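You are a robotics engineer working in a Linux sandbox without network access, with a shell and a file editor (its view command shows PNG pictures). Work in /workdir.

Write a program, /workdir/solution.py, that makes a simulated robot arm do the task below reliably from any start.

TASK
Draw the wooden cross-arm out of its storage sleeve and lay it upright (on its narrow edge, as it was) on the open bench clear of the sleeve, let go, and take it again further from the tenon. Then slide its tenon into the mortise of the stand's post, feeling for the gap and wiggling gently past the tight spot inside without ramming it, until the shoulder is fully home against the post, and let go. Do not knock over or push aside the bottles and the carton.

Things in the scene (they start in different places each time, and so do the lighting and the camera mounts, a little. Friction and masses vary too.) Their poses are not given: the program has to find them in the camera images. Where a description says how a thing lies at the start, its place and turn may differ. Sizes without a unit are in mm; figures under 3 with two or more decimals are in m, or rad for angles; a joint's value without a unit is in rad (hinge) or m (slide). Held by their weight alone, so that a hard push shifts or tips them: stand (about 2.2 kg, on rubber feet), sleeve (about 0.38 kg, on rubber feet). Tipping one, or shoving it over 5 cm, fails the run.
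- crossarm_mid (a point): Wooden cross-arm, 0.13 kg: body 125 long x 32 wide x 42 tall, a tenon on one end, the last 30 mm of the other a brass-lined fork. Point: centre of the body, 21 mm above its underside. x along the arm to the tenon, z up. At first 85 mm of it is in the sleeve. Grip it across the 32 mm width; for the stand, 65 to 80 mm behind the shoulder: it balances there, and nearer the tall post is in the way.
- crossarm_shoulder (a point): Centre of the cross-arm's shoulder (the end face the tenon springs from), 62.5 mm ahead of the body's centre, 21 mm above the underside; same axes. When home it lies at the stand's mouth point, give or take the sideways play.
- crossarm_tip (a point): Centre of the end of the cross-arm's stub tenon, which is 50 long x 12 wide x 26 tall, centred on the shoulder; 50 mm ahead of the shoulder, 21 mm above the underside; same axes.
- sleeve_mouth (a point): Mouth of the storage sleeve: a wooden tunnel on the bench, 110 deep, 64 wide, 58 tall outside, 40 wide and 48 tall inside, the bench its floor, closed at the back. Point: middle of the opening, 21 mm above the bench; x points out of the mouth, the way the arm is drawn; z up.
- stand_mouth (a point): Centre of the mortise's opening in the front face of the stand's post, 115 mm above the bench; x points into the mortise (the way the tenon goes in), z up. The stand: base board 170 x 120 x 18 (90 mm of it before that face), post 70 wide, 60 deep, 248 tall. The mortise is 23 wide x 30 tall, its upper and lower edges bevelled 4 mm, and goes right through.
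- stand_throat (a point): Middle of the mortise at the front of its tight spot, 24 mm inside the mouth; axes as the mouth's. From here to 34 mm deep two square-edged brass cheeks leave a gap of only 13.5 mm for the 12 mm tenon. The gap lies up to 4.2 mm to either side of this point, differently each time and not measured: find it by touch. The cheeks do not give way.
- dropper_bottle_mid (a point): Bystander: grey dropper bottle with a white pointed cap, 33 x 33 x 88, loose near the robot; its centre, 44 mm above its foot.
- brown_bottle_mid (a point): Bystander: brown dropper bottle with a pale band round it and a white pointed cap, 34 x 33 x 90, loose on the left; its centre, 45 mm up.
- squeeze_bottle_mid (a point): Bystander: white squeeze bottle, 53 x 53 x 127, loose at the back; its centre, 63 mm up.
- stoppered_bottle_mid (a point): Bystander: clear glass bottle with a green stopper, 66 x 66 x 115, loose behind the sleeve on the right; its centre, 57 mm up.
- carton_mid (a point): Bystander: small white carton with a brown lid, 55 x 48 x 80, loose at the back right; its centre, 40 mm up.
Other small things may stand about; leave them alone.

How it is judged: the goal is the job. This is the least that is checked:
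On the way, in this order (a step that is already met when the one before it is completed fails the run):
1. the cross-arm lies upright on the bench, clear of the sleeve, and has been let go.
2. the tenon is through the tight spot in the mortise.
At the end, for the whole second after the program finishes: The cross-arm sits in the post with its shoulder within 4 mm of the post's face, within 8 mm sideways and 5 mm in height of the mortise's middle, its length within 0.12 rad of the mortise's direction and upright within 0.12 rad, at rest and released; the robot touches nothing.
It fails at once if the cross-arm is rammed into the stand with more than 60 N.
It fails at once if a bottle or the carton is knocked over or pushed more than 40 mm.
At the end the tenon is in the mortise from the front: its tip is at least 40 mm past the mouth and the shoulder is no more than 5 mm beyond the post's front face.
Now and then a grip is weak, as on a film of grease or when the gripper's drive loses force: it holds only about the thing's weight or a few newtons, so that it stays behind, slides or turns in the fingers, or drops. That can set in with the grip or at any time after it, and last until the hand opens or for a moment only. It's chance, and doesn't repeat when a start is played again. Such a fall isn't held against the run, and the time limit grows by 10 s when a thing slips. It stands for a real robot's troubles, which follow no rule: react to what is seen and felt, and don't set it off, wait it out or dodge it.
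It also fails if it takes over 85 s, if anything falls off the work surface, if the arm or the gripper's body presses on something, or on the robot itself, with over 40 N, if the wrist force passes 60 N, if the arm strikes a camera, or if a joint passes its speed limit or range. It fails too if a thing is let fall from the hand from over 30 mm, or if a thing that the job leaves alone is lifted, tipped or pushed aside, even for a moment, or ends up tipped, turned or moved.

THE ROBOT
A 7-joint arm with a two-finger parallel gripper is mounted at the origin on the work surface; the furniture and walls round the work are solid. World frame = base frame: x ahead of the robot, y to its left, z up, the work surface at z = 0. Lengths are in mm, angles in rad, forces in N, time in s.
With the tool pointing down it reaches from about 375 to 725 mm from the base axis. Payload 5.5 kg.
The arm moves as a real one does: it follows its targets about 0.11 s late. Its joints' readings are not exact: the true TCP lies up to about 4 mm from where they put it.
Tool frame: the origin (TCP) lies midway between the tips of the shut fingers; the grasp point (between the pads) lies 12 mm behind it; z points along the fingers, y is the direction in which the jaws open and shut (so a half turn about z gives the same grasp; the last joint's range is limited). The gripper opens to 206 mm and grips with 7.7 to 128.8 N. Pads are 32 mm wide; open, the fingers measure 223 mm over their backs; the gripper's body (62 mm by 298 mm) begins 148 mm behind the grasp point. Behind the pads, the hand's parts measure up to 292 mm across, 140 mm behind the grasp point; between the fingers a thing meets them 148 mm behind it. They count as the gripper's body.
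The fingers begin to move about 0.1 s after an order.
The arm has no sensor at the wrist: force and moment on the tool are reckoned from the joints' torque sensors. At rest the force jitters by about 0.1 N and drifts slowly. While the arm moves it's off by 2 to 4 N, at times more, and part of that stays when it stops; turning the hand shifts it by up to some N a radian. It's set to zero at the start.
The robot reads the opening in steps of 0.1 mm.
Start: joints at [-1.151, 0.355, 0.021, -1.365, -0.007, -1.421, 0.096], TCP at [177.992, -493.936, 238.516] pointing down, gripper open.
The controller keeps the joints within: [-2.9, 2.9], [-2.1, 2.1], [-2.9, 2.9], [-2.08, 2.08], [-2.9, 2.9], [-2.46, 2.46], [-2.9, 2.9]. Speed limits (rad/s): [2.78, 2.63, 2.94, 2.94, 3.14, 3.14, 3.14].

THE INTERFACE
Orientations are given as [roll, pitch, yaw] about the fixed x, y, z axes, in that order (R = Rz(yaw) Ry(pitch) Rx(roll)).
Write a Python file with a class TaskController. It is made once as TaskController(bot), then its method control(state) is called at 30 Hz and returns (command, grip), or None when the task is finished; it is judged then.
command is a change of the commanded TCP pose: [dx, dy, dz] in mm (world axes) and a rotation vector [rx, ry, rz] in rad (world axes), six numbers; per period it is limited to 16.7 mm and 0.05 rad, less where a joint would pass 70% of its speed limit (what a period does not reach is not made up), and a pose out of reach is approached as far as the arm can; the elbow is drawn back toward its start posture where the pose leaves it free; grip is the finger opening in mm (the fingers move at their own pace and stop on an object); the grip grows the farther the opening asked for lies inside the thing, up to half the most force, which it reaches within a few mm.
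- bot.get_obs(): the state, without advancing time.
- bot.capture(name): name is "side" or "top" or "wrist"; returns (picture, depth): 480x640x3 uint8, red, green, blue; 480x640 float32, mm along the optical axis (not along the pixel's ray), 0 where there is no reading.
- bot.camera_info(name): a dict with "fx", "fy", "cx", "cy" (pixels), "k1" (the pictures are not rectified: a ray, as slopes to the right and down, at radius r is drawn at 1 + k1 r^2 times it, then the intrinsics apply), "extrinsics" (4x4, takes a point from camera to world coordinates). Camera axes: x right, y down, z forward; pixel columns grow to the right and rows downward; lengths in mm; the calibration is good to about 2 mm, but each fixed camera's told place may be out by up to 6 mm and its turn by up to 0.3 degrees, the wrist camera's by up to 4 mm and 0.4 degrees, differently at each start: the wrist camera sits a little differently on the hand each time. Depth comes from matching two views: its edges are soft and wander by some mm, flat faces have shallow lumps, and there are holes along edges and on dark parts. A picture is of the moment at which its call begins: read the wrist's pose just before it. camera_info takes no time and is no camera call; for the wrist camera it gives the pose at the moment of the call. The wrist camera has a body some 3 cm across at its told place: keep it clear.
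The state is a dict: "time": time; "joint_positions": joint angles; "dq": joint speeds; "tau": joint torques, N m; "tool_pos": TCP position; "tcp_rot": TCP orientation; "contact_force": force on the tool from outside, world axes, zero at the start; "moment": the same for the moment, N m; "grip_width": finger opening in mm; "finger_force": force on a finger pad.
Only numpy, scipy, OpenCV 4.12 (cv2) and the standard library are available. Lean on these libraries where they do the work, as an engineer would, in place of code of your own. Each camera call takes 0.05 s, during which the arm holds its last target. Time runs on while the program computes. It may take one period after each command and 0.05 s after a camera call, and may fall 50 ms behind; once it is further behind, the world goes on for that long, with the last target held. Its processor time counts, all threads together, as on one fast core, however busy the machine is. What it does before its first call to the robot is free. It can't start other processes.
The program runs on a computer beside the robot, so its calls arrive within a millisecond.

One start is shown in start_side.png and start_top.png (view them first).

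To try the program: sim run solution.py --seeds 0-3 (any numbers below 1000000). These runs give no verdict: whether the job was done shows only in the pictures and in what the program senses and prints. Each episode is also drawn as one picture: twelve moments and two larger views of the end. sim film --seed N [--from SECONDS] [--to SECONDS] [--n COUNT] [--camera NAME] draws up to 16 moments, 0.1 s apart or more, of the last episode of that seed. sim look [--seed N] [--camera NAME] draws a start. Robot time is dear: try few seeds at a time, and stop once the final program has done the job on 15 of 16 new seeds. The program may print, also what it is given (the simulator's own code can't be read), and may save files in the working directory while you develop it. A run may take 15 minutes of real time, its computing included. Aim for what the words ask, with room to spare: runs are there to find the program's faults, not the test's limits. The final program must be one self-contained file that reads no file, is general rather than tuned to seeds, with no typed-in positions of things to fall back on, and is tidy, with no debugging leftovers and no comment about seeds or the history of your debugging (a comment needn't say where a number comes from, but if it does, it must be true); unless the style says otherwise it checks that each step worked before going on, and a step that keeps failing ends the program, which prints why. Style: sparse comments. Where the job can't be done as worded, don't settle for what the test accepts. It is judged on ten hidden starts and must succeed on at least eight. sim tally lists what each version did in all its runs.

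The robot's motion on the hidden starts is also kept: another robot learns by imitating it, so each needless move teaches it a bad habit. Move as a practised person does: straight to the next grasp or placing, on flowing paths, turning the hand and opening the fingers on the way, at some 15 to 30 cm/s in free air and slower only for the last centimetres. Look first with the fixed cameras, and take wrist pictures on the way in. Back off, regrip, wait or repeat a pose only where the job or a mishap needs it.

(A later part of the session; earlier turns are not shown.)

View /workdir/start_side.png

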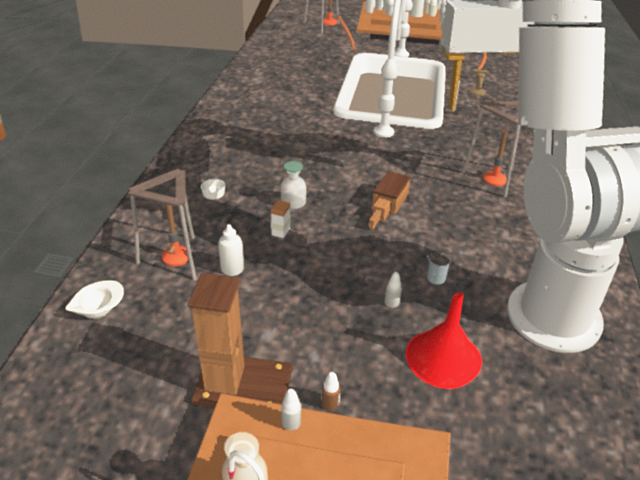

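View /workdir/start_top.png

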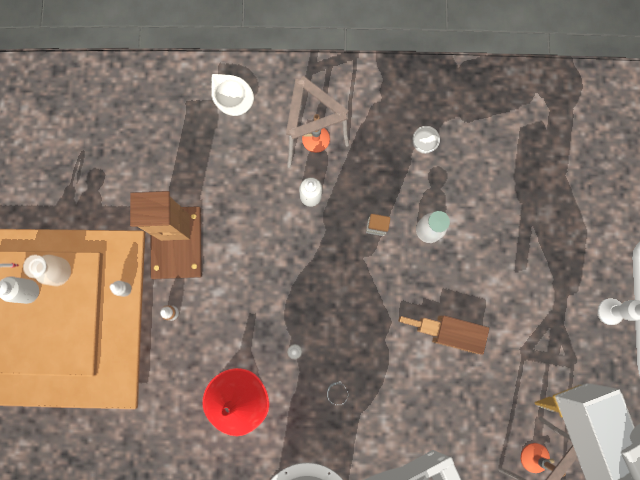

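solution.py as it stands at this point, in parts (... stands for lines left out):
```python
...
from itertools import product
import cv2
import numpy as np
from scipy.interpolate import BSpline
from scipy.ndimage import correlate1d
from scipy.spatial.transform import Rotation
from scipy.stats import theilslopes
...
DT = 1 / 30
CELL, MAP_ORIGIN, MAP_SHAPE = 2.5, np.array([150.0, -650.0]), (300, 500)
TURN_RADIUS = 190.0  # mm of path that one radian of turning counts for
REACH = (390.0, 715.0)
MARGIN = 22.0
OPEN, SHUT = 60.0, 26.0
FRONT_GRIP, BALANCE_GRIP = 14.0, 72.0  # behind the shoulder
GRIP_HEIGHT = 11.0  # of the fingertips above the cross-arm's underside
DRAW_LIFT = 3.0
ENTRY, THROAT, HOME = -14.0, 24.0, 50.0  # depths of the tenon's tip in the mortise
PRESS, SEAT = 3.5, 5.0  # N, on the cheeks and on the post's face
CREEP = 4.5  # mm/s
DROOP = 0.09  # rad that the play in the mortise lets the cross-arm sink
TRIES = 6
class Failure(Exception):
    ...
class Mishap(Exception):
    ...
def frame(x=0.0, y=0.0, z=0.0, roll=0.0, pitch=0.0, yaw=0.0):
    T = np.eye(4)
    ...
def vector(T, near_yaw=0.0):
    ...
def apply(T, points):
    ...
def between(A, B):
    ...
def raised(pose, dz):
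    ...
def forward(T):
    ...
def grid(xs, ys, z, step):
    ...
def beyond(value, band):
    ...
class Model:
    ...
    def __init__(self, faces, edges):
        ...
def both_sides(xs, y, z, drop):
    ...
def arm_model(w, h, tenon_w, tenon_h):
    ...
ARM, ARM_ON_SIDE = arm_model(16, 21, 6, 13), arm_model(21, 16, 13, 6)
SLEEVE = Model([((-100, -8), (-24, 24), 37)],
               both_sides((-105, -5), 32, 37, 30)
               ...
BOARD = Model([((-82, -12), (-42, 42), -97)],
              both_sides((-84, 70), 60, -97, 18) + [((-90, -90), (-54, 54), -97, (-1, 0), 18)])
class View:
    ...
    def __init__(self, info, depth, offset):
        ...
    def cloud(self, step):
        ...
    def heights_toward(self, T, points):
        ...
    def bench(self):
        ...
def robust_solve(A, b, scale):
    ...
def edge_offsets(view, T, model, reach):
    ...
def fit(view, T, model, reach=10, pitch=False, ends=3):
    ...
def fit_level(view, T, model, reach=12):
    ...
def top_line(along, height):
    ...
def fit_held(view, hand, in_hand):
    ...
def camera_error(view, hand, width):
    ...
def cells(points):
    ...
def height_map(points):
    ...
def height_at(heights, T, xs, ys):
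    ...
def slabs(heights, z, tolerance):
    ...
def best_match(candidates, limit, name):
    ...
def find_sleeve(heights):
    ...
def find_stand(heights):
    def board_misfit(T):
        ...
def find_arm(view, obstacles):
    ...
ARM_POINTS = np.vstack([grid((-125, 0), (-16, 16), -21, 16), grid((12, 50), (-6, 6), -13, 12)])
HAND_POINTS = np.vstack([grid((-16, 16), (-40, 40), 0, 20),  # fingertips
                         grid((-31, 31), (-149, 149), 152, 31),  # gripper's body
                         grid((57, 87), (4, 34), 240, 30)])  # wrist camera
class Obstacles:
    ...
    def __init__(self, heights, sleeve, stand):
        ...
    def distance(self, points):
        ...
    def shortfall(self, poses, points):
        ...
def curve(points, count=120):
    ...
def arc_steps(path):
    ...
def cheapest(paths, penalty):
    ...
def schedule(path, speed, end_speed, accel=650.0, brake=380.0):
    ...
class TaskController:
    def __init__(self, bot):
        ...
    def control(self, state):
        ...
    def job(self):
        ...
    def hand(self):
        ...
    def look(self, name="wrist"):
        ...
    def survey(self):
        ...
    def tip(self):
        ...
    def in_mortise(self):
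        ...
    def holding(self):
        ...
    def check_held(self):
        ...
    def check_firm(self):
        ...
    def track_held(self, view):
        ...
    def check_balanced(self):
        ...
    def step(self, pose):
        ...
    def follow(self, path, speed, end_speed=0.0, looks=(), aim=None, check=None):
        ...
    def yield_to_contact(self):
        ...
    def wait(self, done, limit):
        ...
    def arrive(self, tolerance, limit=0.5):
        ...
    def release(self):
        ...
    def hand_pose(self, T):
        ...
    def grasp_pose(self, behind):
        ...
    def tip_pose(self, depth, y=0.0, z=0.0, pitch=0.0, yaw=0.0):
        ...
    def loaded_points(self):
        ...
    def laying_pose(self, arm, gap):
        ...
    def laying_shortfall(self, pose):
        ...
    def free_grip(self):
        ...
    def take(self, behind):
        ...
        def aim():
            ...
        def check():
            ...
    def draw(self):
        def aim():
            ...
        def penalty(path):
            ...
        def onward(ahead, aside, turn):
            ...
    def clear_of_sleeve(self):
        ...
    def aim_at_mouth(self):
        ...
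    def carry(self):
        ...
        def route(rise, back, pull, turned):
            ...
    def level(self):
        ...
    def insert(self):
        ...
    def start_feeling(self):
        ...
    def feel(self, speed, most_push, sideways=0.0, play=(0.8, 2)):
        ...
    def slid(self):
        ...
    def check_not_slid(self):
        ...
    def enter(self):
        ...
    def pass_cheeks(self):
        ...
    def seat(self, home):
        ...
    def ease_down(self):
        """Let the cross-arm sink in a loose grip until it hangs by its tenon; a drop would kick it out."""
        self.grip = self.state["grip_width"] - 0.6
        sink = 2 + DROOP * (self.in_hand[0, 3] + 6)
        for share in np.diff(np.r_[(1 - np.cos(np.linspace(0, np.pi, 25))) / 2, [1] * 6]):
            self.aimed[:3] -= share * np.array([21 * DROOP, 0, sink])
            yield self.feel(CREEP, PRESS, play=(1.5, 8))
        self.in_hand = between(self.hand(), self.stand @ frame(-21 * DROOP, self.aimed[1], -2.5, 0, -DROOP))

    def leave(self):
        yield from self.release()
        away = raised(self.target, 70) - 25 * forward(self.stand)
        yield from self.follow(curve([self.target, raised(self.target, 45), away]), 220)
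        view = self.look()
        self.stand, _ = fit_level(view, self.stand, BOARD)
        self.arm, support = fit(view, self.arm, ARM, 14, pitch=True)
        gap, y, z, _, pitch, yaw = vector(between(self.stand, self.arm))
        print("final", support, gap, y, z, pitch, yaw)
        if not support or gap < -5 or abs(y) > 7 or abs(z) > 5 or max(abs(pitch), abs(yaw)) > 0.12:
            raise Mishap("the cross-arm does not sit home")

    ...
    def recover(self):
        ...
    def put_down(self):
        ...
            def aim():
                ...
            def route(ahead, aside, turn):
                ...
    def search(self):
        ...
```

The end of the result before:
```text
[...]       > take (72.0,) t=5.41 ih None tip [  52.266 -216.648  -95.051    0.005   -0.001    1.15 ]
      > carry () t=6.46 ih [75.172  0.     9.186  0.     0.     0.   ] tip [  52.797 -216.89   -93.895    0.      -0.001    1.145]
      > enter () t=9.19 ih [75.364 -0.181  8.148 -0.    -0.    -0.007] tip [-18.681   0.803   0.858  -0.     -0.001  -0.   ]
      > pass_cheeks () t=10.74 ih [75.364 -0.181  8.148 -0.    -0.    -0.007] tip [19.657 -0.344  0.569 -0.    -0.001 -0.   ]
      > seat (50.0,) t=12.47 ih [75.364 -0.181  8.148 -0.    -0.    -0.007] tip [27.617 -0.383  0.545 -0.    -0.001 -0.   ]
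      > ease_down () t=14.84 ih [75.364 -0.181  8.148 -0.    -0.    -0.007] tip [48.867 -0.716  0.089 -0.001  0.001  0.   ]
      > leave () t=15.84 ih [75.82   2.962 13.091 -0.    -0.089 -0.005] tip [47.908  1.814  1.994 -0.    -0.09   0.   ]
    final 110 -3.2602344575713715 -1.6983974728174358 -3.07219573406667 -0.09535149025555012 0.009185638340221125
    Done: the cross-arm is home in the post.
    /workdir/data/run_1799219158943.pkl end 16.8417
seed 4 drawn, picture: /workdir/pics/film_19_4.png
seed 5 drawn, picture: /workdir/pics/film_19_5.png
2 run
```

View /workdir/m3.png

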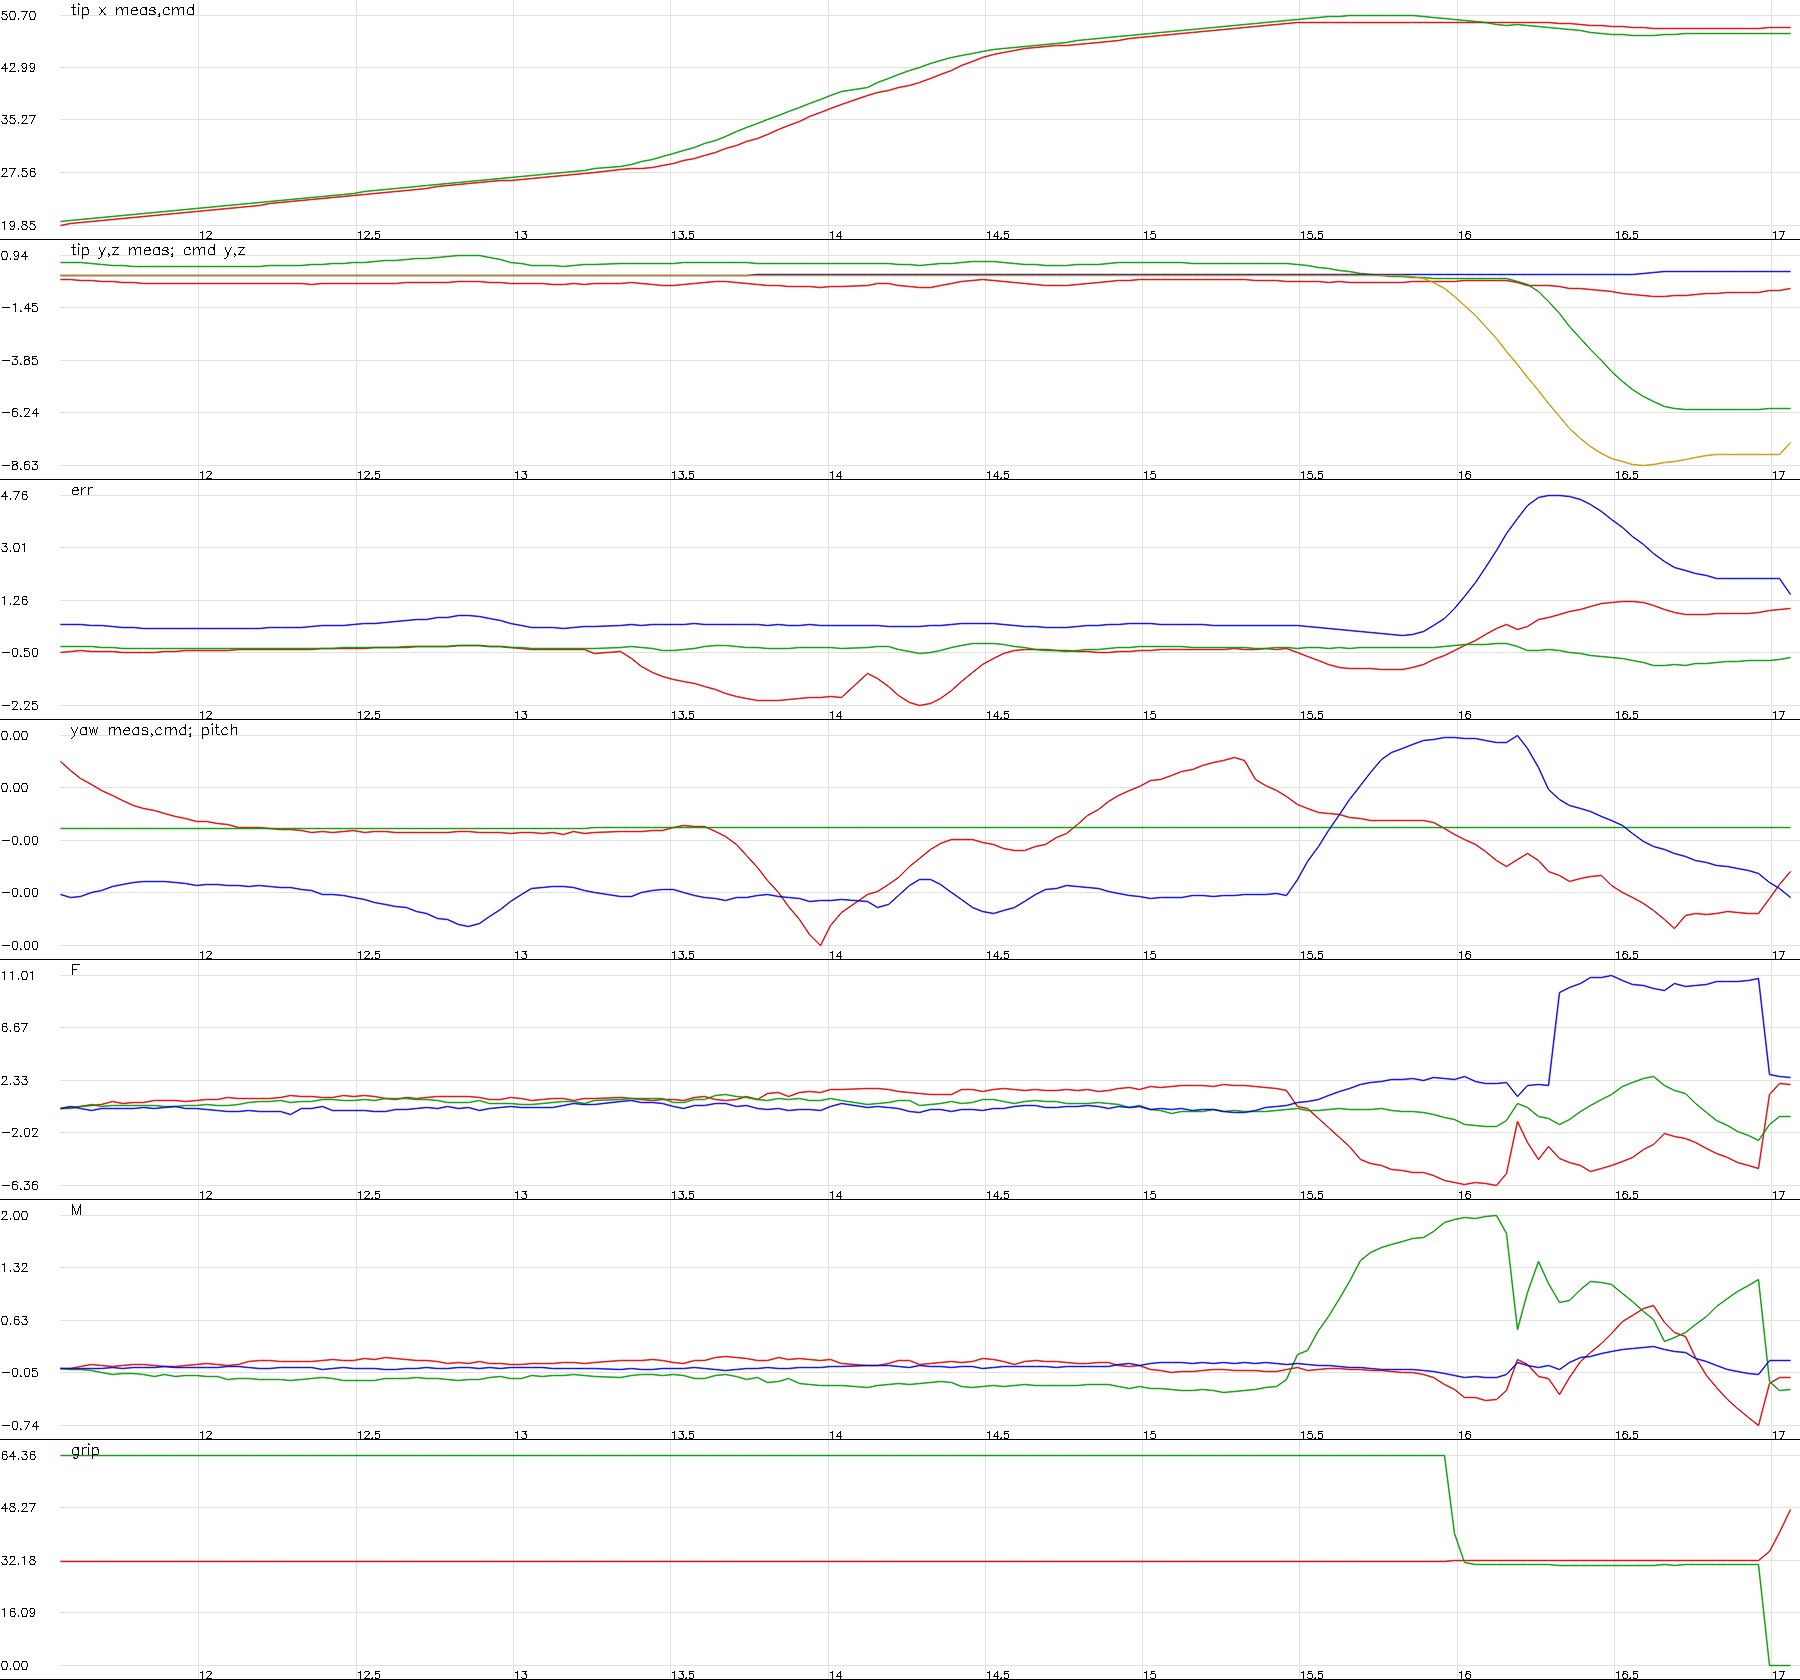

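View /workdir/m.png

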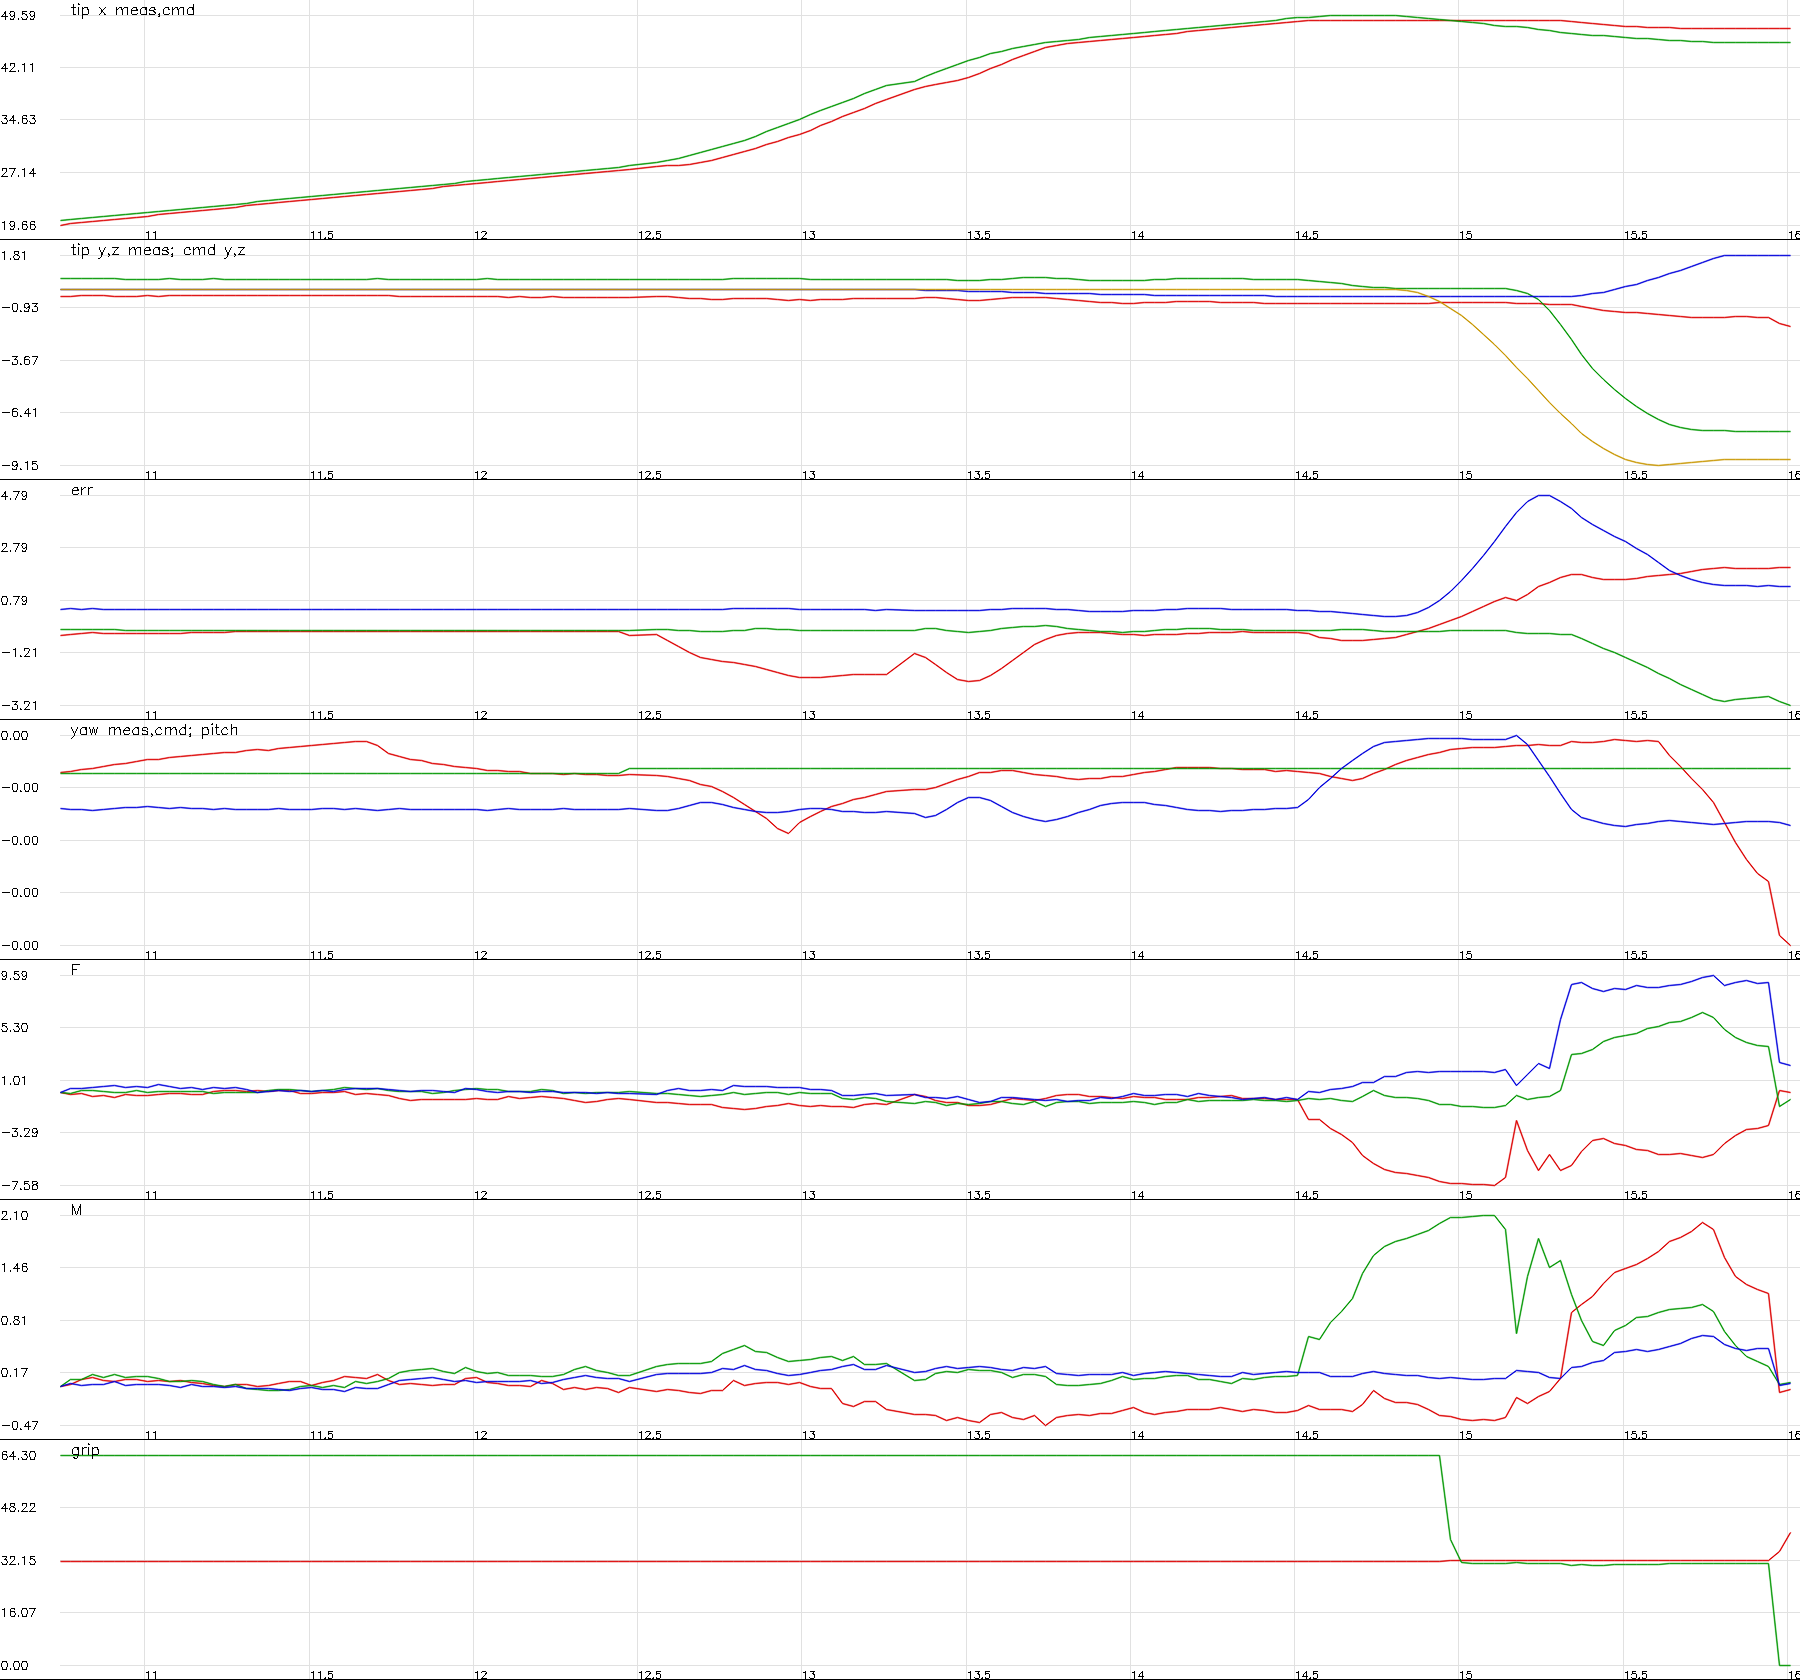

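```bash
cd /workdir; python3 - <<'E'
s=open('solution.py').read()
a=s.index("        self.grip = self.state[\"grip_width\"] - 0.6"); b=s.index("        self.in_hand = between(self.hand(), self.stand @ frame(-21")
new='''        self.grip = self.state["grip_width"] - 0.2
        sink = 2 + DROOP * (self.in_hand[0, 3] + 6)
        for tick in range(40):
            if self.tip()[2] < 1 - sink or self.load[2] > 9:
                break
            self.aimed[:3] -= min(12, 2 * tick) * DT * np.array([21 * DROOP / sink, 0, 1])
            yield self.feel(CREEP, PRESS, play=(10, 10))
'''
s=s[:a]+new+s[b:]
s=s.replace("gap < -5 or","gap < -4.5 or")
open('solution.py','w').write(s)
E
cat > fault.py <<'E'
import sys
# usage: fault.py out phase delay kind duration
out,phase,delay,kind,dur=sys.argv[1:6]
t='''
_F={'t0':None}
_f=getattr(_Base,%r)
def _g(s,*a):
    if _F['t0'] is None: _F['t0']=s.state['time']+%s
    return (yield from _f(s,*a))
setattr(_Base,%r,_g)
_c=_Base.control
def _ctl(s,st):
    on=_F['t0'] is not None and _F['t0']<=st['time']<_F['t0']+%s
    if on and s.grip==OPEN: _F['t0']=-99; on=False
    kind=%r
    if on and kind=='fake': st=dict(st); st['finger_force']=5.5
    if on and kind=='open': st=dict(st); st['finger_force']=64.; st['grip_width']=31.8
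    r=_c(s,st)
    if r is not None and on and kind=='open' and s.grip!=OPEN: r=(r[0],32.6)
    return r
_Base.control=_ctl
'''%(phase,delay,phase,dur,kind)
open(out,'w').write(open('solution.py').read()+open('dev_tail.py').read()+t)
E
python3 fault.py fa.py carry 1.2 open 0.35; python3 fault.py fb.py draw 0.15 open 0.4; python3 fault.py fc.py pass_cheeks 0.6 fake 9; python3 fault.py fd.py carry 1.3 fake 9
(sim run fa.py --seeds 6; sim run fb.py --seeds 7; sim run fc.py --seeds 8; sim run fd.py --seeds 9) | tee out.txt
```

```text
seed 6: ran (26.32 s, 0.17 s of it while the program computed)
  peaks (forces smoothed over 0.04 s; joint_speed as a share of its limit): {'wrist_N': 18.77, 'joint_speed': 0.38}
  printed:
      > take (14.0,) t=0.17 ih None tip [  68.42  -246.822  -94.       0.       0.       1.294]
      > draw () t=4.46 ih [14.743  0.     9.806  0.     0.     0.   ] tip [  57.375 -247.859  -94.021    0.003    0.       1.337]
      > take (72.0,) t=5.88 ih None tip [  89.027 -116.423  -89.263    0.008    0.001    1.355]
      > carry () t=6.89 ih [75.311  0.     9.001  0.     0.     0.   ] tip [  89.903 -116.614  -93.888    0.      -0.001    1.351]
    Recovering: the cross-arm sits badly in the fingers.
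      > recover () t=8.31 ih [ 73.819  -0.46  -19.235  -0.      0.023  -0.011] tip [ 42.881 -80.028 -12.845  -0.005   0.019   0.458]
      > put_down () t=8.36 ih [ 73.819  -0.46  -19.235  -0.      0.023  -0.011] tip [ 37.481 -78.351 -11.981  -0.004   0.019   0.414]
    Recovering: the cross-arm left the fingers.
      > search () t=8.84 ih None tip [ 30.363 -74.111 -11.44   -0.004   0.013   0.377]
      > take (72.0,) t=9.68 ih None tip [  28.077 -104.811  -94.559   -0.004    0.       0.182]
      > carry () t=11.44 ih [71.373  0.     9.273  0.     0.     0.   ] tip [  28.629 -104.875  -98.917   -0.005   -0.009    0.187]
      > enter () t=13.38 ih [70.846  0.13  13.682  0.     0.011 -0.008] tip [-17.679   0.646   0.191  -0.002  -0.001  -0.001]
      > pass_cheeks () t=14.93 ih [70.846  0.13  13.682  0.     0.011 -0.008] tip [19.644 -0.34   0.572 -0.002 -0.001 -0.   ]
      > seat (np.float64(49.06619688479813),) t=20.11 ih [70.846  0.13  13.682  0.     0.011 -0.008] tip [25.09  -2.811  2.14  -0.    -0.004 -0.022]
      > ease_down () t=23.07 ih [70.846  0.13  13.682  0.     0.011 -0.008] tip [48.753 -4.24  -0.422 -0.002  0.001 -0.   ]
      > leave () t=23.98 ih [71.273  1.376 19.134  0.002 -0.078 -0.007] tip [47.908 -3.827  1.994 -0.    -0.09   0.   ]
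    final 109 -3.2032558382795018 -5.324751562473241 -3.779614787844963 -0.09989715630439955 0.023137975013440393
    Done: the cross-arm is home in the post.
    /workdir/data/run_1799219258897.pkl end 24.975
seed 6 drawn, picture: /workdir/pics/film_20_6.png
1 run
seed 7: stopped at 51.03 s: the program stopped with an error, or used up its computing time (51.03 s, 0.24 s of it while the program computed)
  peaks (forces smoothed over 0.04 s; joint_speed as a share of its limit): {'wrist_N': 12.5, 'joint_speed': 0.67}
  printed:
    Traceback (most recent call last):
      File "/workdir/fb.py", line 929, in control
        fn = '/workdir/data/run_%d.pkl' % int(_tm.time() * 1000); _pk.dump((s._log, s.bot.pics), open(fn, 'wb')); print(fn, 'end', st['time'])
                                                                  ~~~~~~~~^^^^^^^^^^^^^^^^^^^^^^^^^^^^^^^^^^^^^^
    OSError: [Errno 27] File too large
      > take (14.0,) t=0.14 ih None tip [-191.744 -211.631  -94.       0.       0.       2.157]
      > draw () t=4.53 ih [14.026  0.     9.404  0.     0.     0.   ] tip [-196.242 -219.152  -93.953    0.002   -0.001    2.15 ]
    Recovering: the cross-arm is not seen in the fingers.
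      > recover () t=4.99 ih [14.026  0.     9.404  0.     0.     0.   ] tip [-213.958 -186.21   -92.469    0.002   -0.002    2.149]
      > put_down () t=5.04 ih [14.026  0.     9.404  0.     0.     0.   ] tip [-219.162 -178.976  -92.413    0.002   -0.002    2.15 ]
      > search () t=5.39 ih None tip [-219.162 -178.976  -92.413    0.002   -0.002    2.15 ]
      > take (14.0,) t=6.71 ih None tip [-206.862 -191.605  -94.427   -0.001    0.       2.104]
      > draw () t=8.45 ih [14.274  0.     9.31   0.     0.     0.   ] tip [-206.779 -191.563  -93.063   -0.      -0.       2.097]
      > take (72.0,) t=9.70 ih None tip [-262.194  -98.367  -92.763    0.001    0.002    2.097]
      > carry () t=10.72 ih [73.352  0.     9.63   0.     0.     0.   ] tip [-262.535  -98.563  -93.098   -0.001   -0.       2.094]
      > enter () t=13.42 ih [72.759  0.261  4.756 -0.     0.036 -0.004] tip [-18.484   3.125   2.296   0.006  -0.003   0.002]
      > pass_cheeks () t=15.00 ih [72.759  0.261  4.756 -0.     0.036 -0.004] tip [19.558 -0.599 -1.009  0.     0.001  0.   ]
      > seat (np.float64(46.49998455325084),) t=15.57 ih [72.759  0.261  4.756 -0.     0.036 -0.004] tip [22.627  0.993  1.589  0.002 -0.001  0.008]
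    Recovering: the shoulder does not seat.
      > recover () t=23.58 ih [72.759  0.261  4.756 -0.     0.036 -0.004] tip [22.998  0.195  1.658 -0.     0.003 -0.   ]
      > put_down () t=23.58 ih [73.143  0.227  4.748  0.     0.033 -0.003] tip [23.382  0.224  1.782 -0.     0.001  0.001]
      > search () t=24.70 ih None tip [13.717 -0.703  4.953 -0.001 -0.446  0.009]
      > take (72.0,) t=25.78 ih None tip [ 5.671 -0.629  4.143 -0.005 -0.624  0.004]
      > carry () t=27.79 ih [70.223  0.     8.98   0.     0.003  0.   ] tip [ 5.314 -1.046  3.271  0.006 -0.621 -0.003]
      > enter () t=29.73 ih [71.895 -0.365  9.    -0.     0.004 -0.014] tip [-18.356   1.051   2.87    0.007  -0.003  -0.002]
      > pass_cheeks () t=31.31 ih [71.895 -0.365  9.    -0.     0.004 -0.014] tip [19.652 -0.542 -0.413  0.001  0.     0.   ]
      > seat (np.float64(46.87905142483413),) t=32.11 ih [71.895 -0.365  9.    -0.     0.004 -0.014] tip [23.015  0.171  2.154  0.001  0.     0.006]
    Recovering: the shoulder does not seat.
      > recover () t=40.12 ih [71.895 -0.365  9.    -0.     0.004 -0.014] tip [23.475 -0.21   2.869  0.     0.003  0.   ]
      > put_down () t=40.12 ih [71.298  0.308  9.161  0.     0.002  0.005] tip [22.859  1.41   3.139  0.     0.001  0.019]
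      > take (72.0,) t=41.31 ih None tip [17.964 -1.133  4.506  0.005 -0.315  0.003]
      > level () t=42.19 ih [73.147  0.     9.693  0.    -0.001  0.   ] tip [17.949  0.925  4.509  0.002 -0.315  0.007]
      > enter () t=44.08 ih [72.715 -0.895  9.437  0.    -0.008 -0.021] tip [23.924 -3.988  5.259  0.002 -0.013 -0.021]
      > pass_cheeks () t=44.08 ih [72.715 -0.895  9.437  0.    -0.008 -0.021] tip [23.924 -3.988  5.259  0.002 -0.013 -0.021]
      > seat (50.0,) t=46.38 ih [72.715 -0.895  9.437  0.    -0.008 -0.021] tip [27.584 -1.395  2.548  0.001 -0.001 -0.016]
      > ease_down () t=49.14 ih [72.715 -0.895  9.437  0.    -0.008 -0.021] tip [49.584 -1.13   1.951  0.001  0.003  0.   ]
      > leave () t=49.98 ih [71.759 -0.145 10.199  0.    -0.101 -0.022] tip [47.908 -0.685  1.994  0.    -0.09   0.   ]
    final 113 -4.124365678353486 -1.803391846593584 -2.164761957077121 -0.1006657849145447 -0.007933353776847785
    Done: the cross-arm is home in the post.
seed 7 drawn, picture: /workdir/pics/film_21_7.png
1 run
seed 8: ran (23.52 s, 0.13 s of it while the program computed)
  peaks (forces smoothed over 0.04 s; joint_speed as a share of its limit): {'wrist_N': 19.97, 'joint_speed': 0.41}
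  printed:
      > take (14.0,) t=0.18 ih None tip [-143.281 -267.132  -94.       0.       0.       1.128]
      > draw () t=4.27 ih [14.567  0.     9.59   0.     0.     0.   ] tip [-150.79  -264.955  -94.001    0.002    0.       1.134]
      > take (72.0,) t=5.68 ih None tip [ -93.57  -141.082  -92.35     0.002    0.001    1.158]
      > carry () t=6.73 ih [74.799  0.    10.123  0.     0.     0.   ] tip [ -94.11  -140.842  -93.919    0.002   -0.001    1.154]
      > enter () t=9.10 ih [74.368 -0.853 11.831  0.     0.001 -0.01 ] tip [-17.024   3.125   3.875   0.003  -0.006   0.006]
      > pass_cheeks () t=10.65 ih [74.368 -0.853 11.831  0.     0.001 -0.01 ] tip [19.632 -0.375  0.566  0.001 -0.001  0.001]
    Recovering: the grip is weak.
      > recover () t=11.55 ih [74.368 -0.853 11.831  0.     0.001 -0.01 ] tip [22.775 -0.421  0.096  0.001  0.001  0.001]
      > put_down () t=11.55 ih [74.435 -0.735 12.03   0.    -0.002 -0.016] tip [22.84  -0.63   0.408  0.001 -0.002 -0.005]
      > take (72.0,) t=12.67 ih None tip [14.807 -0.421  3.352 -0.001 -0.381  0.005]
      > level () t=13.68 ih [72.441  0.     9.319  0.     0.     0.   ] tip [14.797  0.792  3.354  0.001 -0.381  0.008]
      > enter () t=15.63 ih [71.044 -1.088  9.027  0.    -0.004 -0.019] tip [14.414 -0.692 -0.358  0.002 -0.002 -0.012]
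      > pass_cheeks () t=16.07 ih [71.044 -1.088  9.027  0.    -0.004 -0.019] tip [19.556 -1.686  2.657  0.002 -0.004 -0.013]
      > seat (50.0,) t=17.97 ih [71.044 -1.088  9.027  0.    -0.004 -0.019] tip [27.552 -1.837  0.526  0.001 -0.001 -0.013]
      > ease_down () t=20.23 ih [71.044 -1.088  9.027  0.    -0.004 -0.019] tip [48.566 -1.872  0.207  0.001  0.    -0.   ]
      > leave () t=21.17 ih [72.309 -0.189 14.557 -0.    -0.093 -0.019] tip [47.908 -1.438  1.994 -0.    -0.09   0.   ]
    final 111 -3.5666602762480797 -2.629180214883729 -3.214819969969455 -0.09418589294114432 0.013796654501768923
    Done: the cross-arm is home in the post.
    /workdir/data/run_1799219411694.pkl end 22.1667
seed 8 drawn, picture: /workdir/pics/film_22_8.png
1 run
seed 9: ran (27.38 s, 0.38 s of it while the program computed)
  peaks (forces smoothed over 0.04 s; joint_speed as a share of its limit): {'wrist_N': 10.46, 'joint_speed': 0.38}
  printed:
      > take (14.0,) t=0.32 ih None tip [-190.921 -327.067  -94.       0.       0.       1.576]
      > draw () t=4.37 ih [13.579  0.     9.67   0.     0.     0.   ] tip [-208.354 -331.827  -93.925    0.003   -0.001    1.612]
      > take (72.0,) t=6.82 ih None tip [ -54.649 -224.869  -91.559    0.004   -0.005    1.094]
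      > carry () t=7.87 ih [73.08   0.     9.489  0.     0.     0.   ] tip [ -54.    -225.203  -93.881   -0.      -0.001    1.092]
    Recovering: the grip is weak.
      > recover () t=9.53 ih [72.138  0.106 12.04   0.    -0.003 -0.003] tip [-47.236 -63.933  23.8    -0.002  -0.006   0.244]
      > put_down () t=9.53 ih [72.361  0.111 12.161 -0.    -0.007 -0.001] tip [-47.051 -63.758  24.092  -0.002  -0.009   0.246]
      > take (72.0,) t=11.30 ih None tip [-94.708 -77.649 -94.417  -0.005   0.001   0.248]
      > carry () t=11.75 ih [72.639  0.     9.758  0.     0.     0.   ] tip [-94.616 -78.014 -96.7    -0.004   0.      0.247]
      > enter () t=13.52 ih [72.888  0.107 12.186  0.    -0.001 -0.007] tip [-16.636   0.827   1.083  -0.     -0.004   0.004]
      > pass_cheeks () t=15.07 ih [72.888  0.107 12.186  0.    -0.001 -0.007] tip [19.639 -0.395  0.565 -0.001 -0.001  0.001]
      > seat (np.float64(49.69061485018521),) t=21.05 ih [72.888  0.107 12.186  0.    -0.001 -0.007] tip [25.998 -3.299  1.14   0.    -0.004 -0.031]
      > ease_down () t=23.98 ih [72.888  0.107 12.186  0.    -0.001 -0.007] tip [49.693 -2.748  0.082 -0.001  0.001  0.   ]
      > leave () t=24.92 ih [72.445  0.863 17.857  0.001 -0.09  -0.007] tip [47.908 -2.292  1.994 -0.    -0.09   0.   ]
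    final 108 -3.7595620563475753 -4.525434682795581 -2.9877298866389803 -0.10337012179111649 -0.01755560727245964
    Done: the cross-arm is home in the post.
    /workdir/data/run_1799219474883.pkl end 25.9167
seed 9 drawn, picture: /workdir/pics/film_23_9.png
1 run
```

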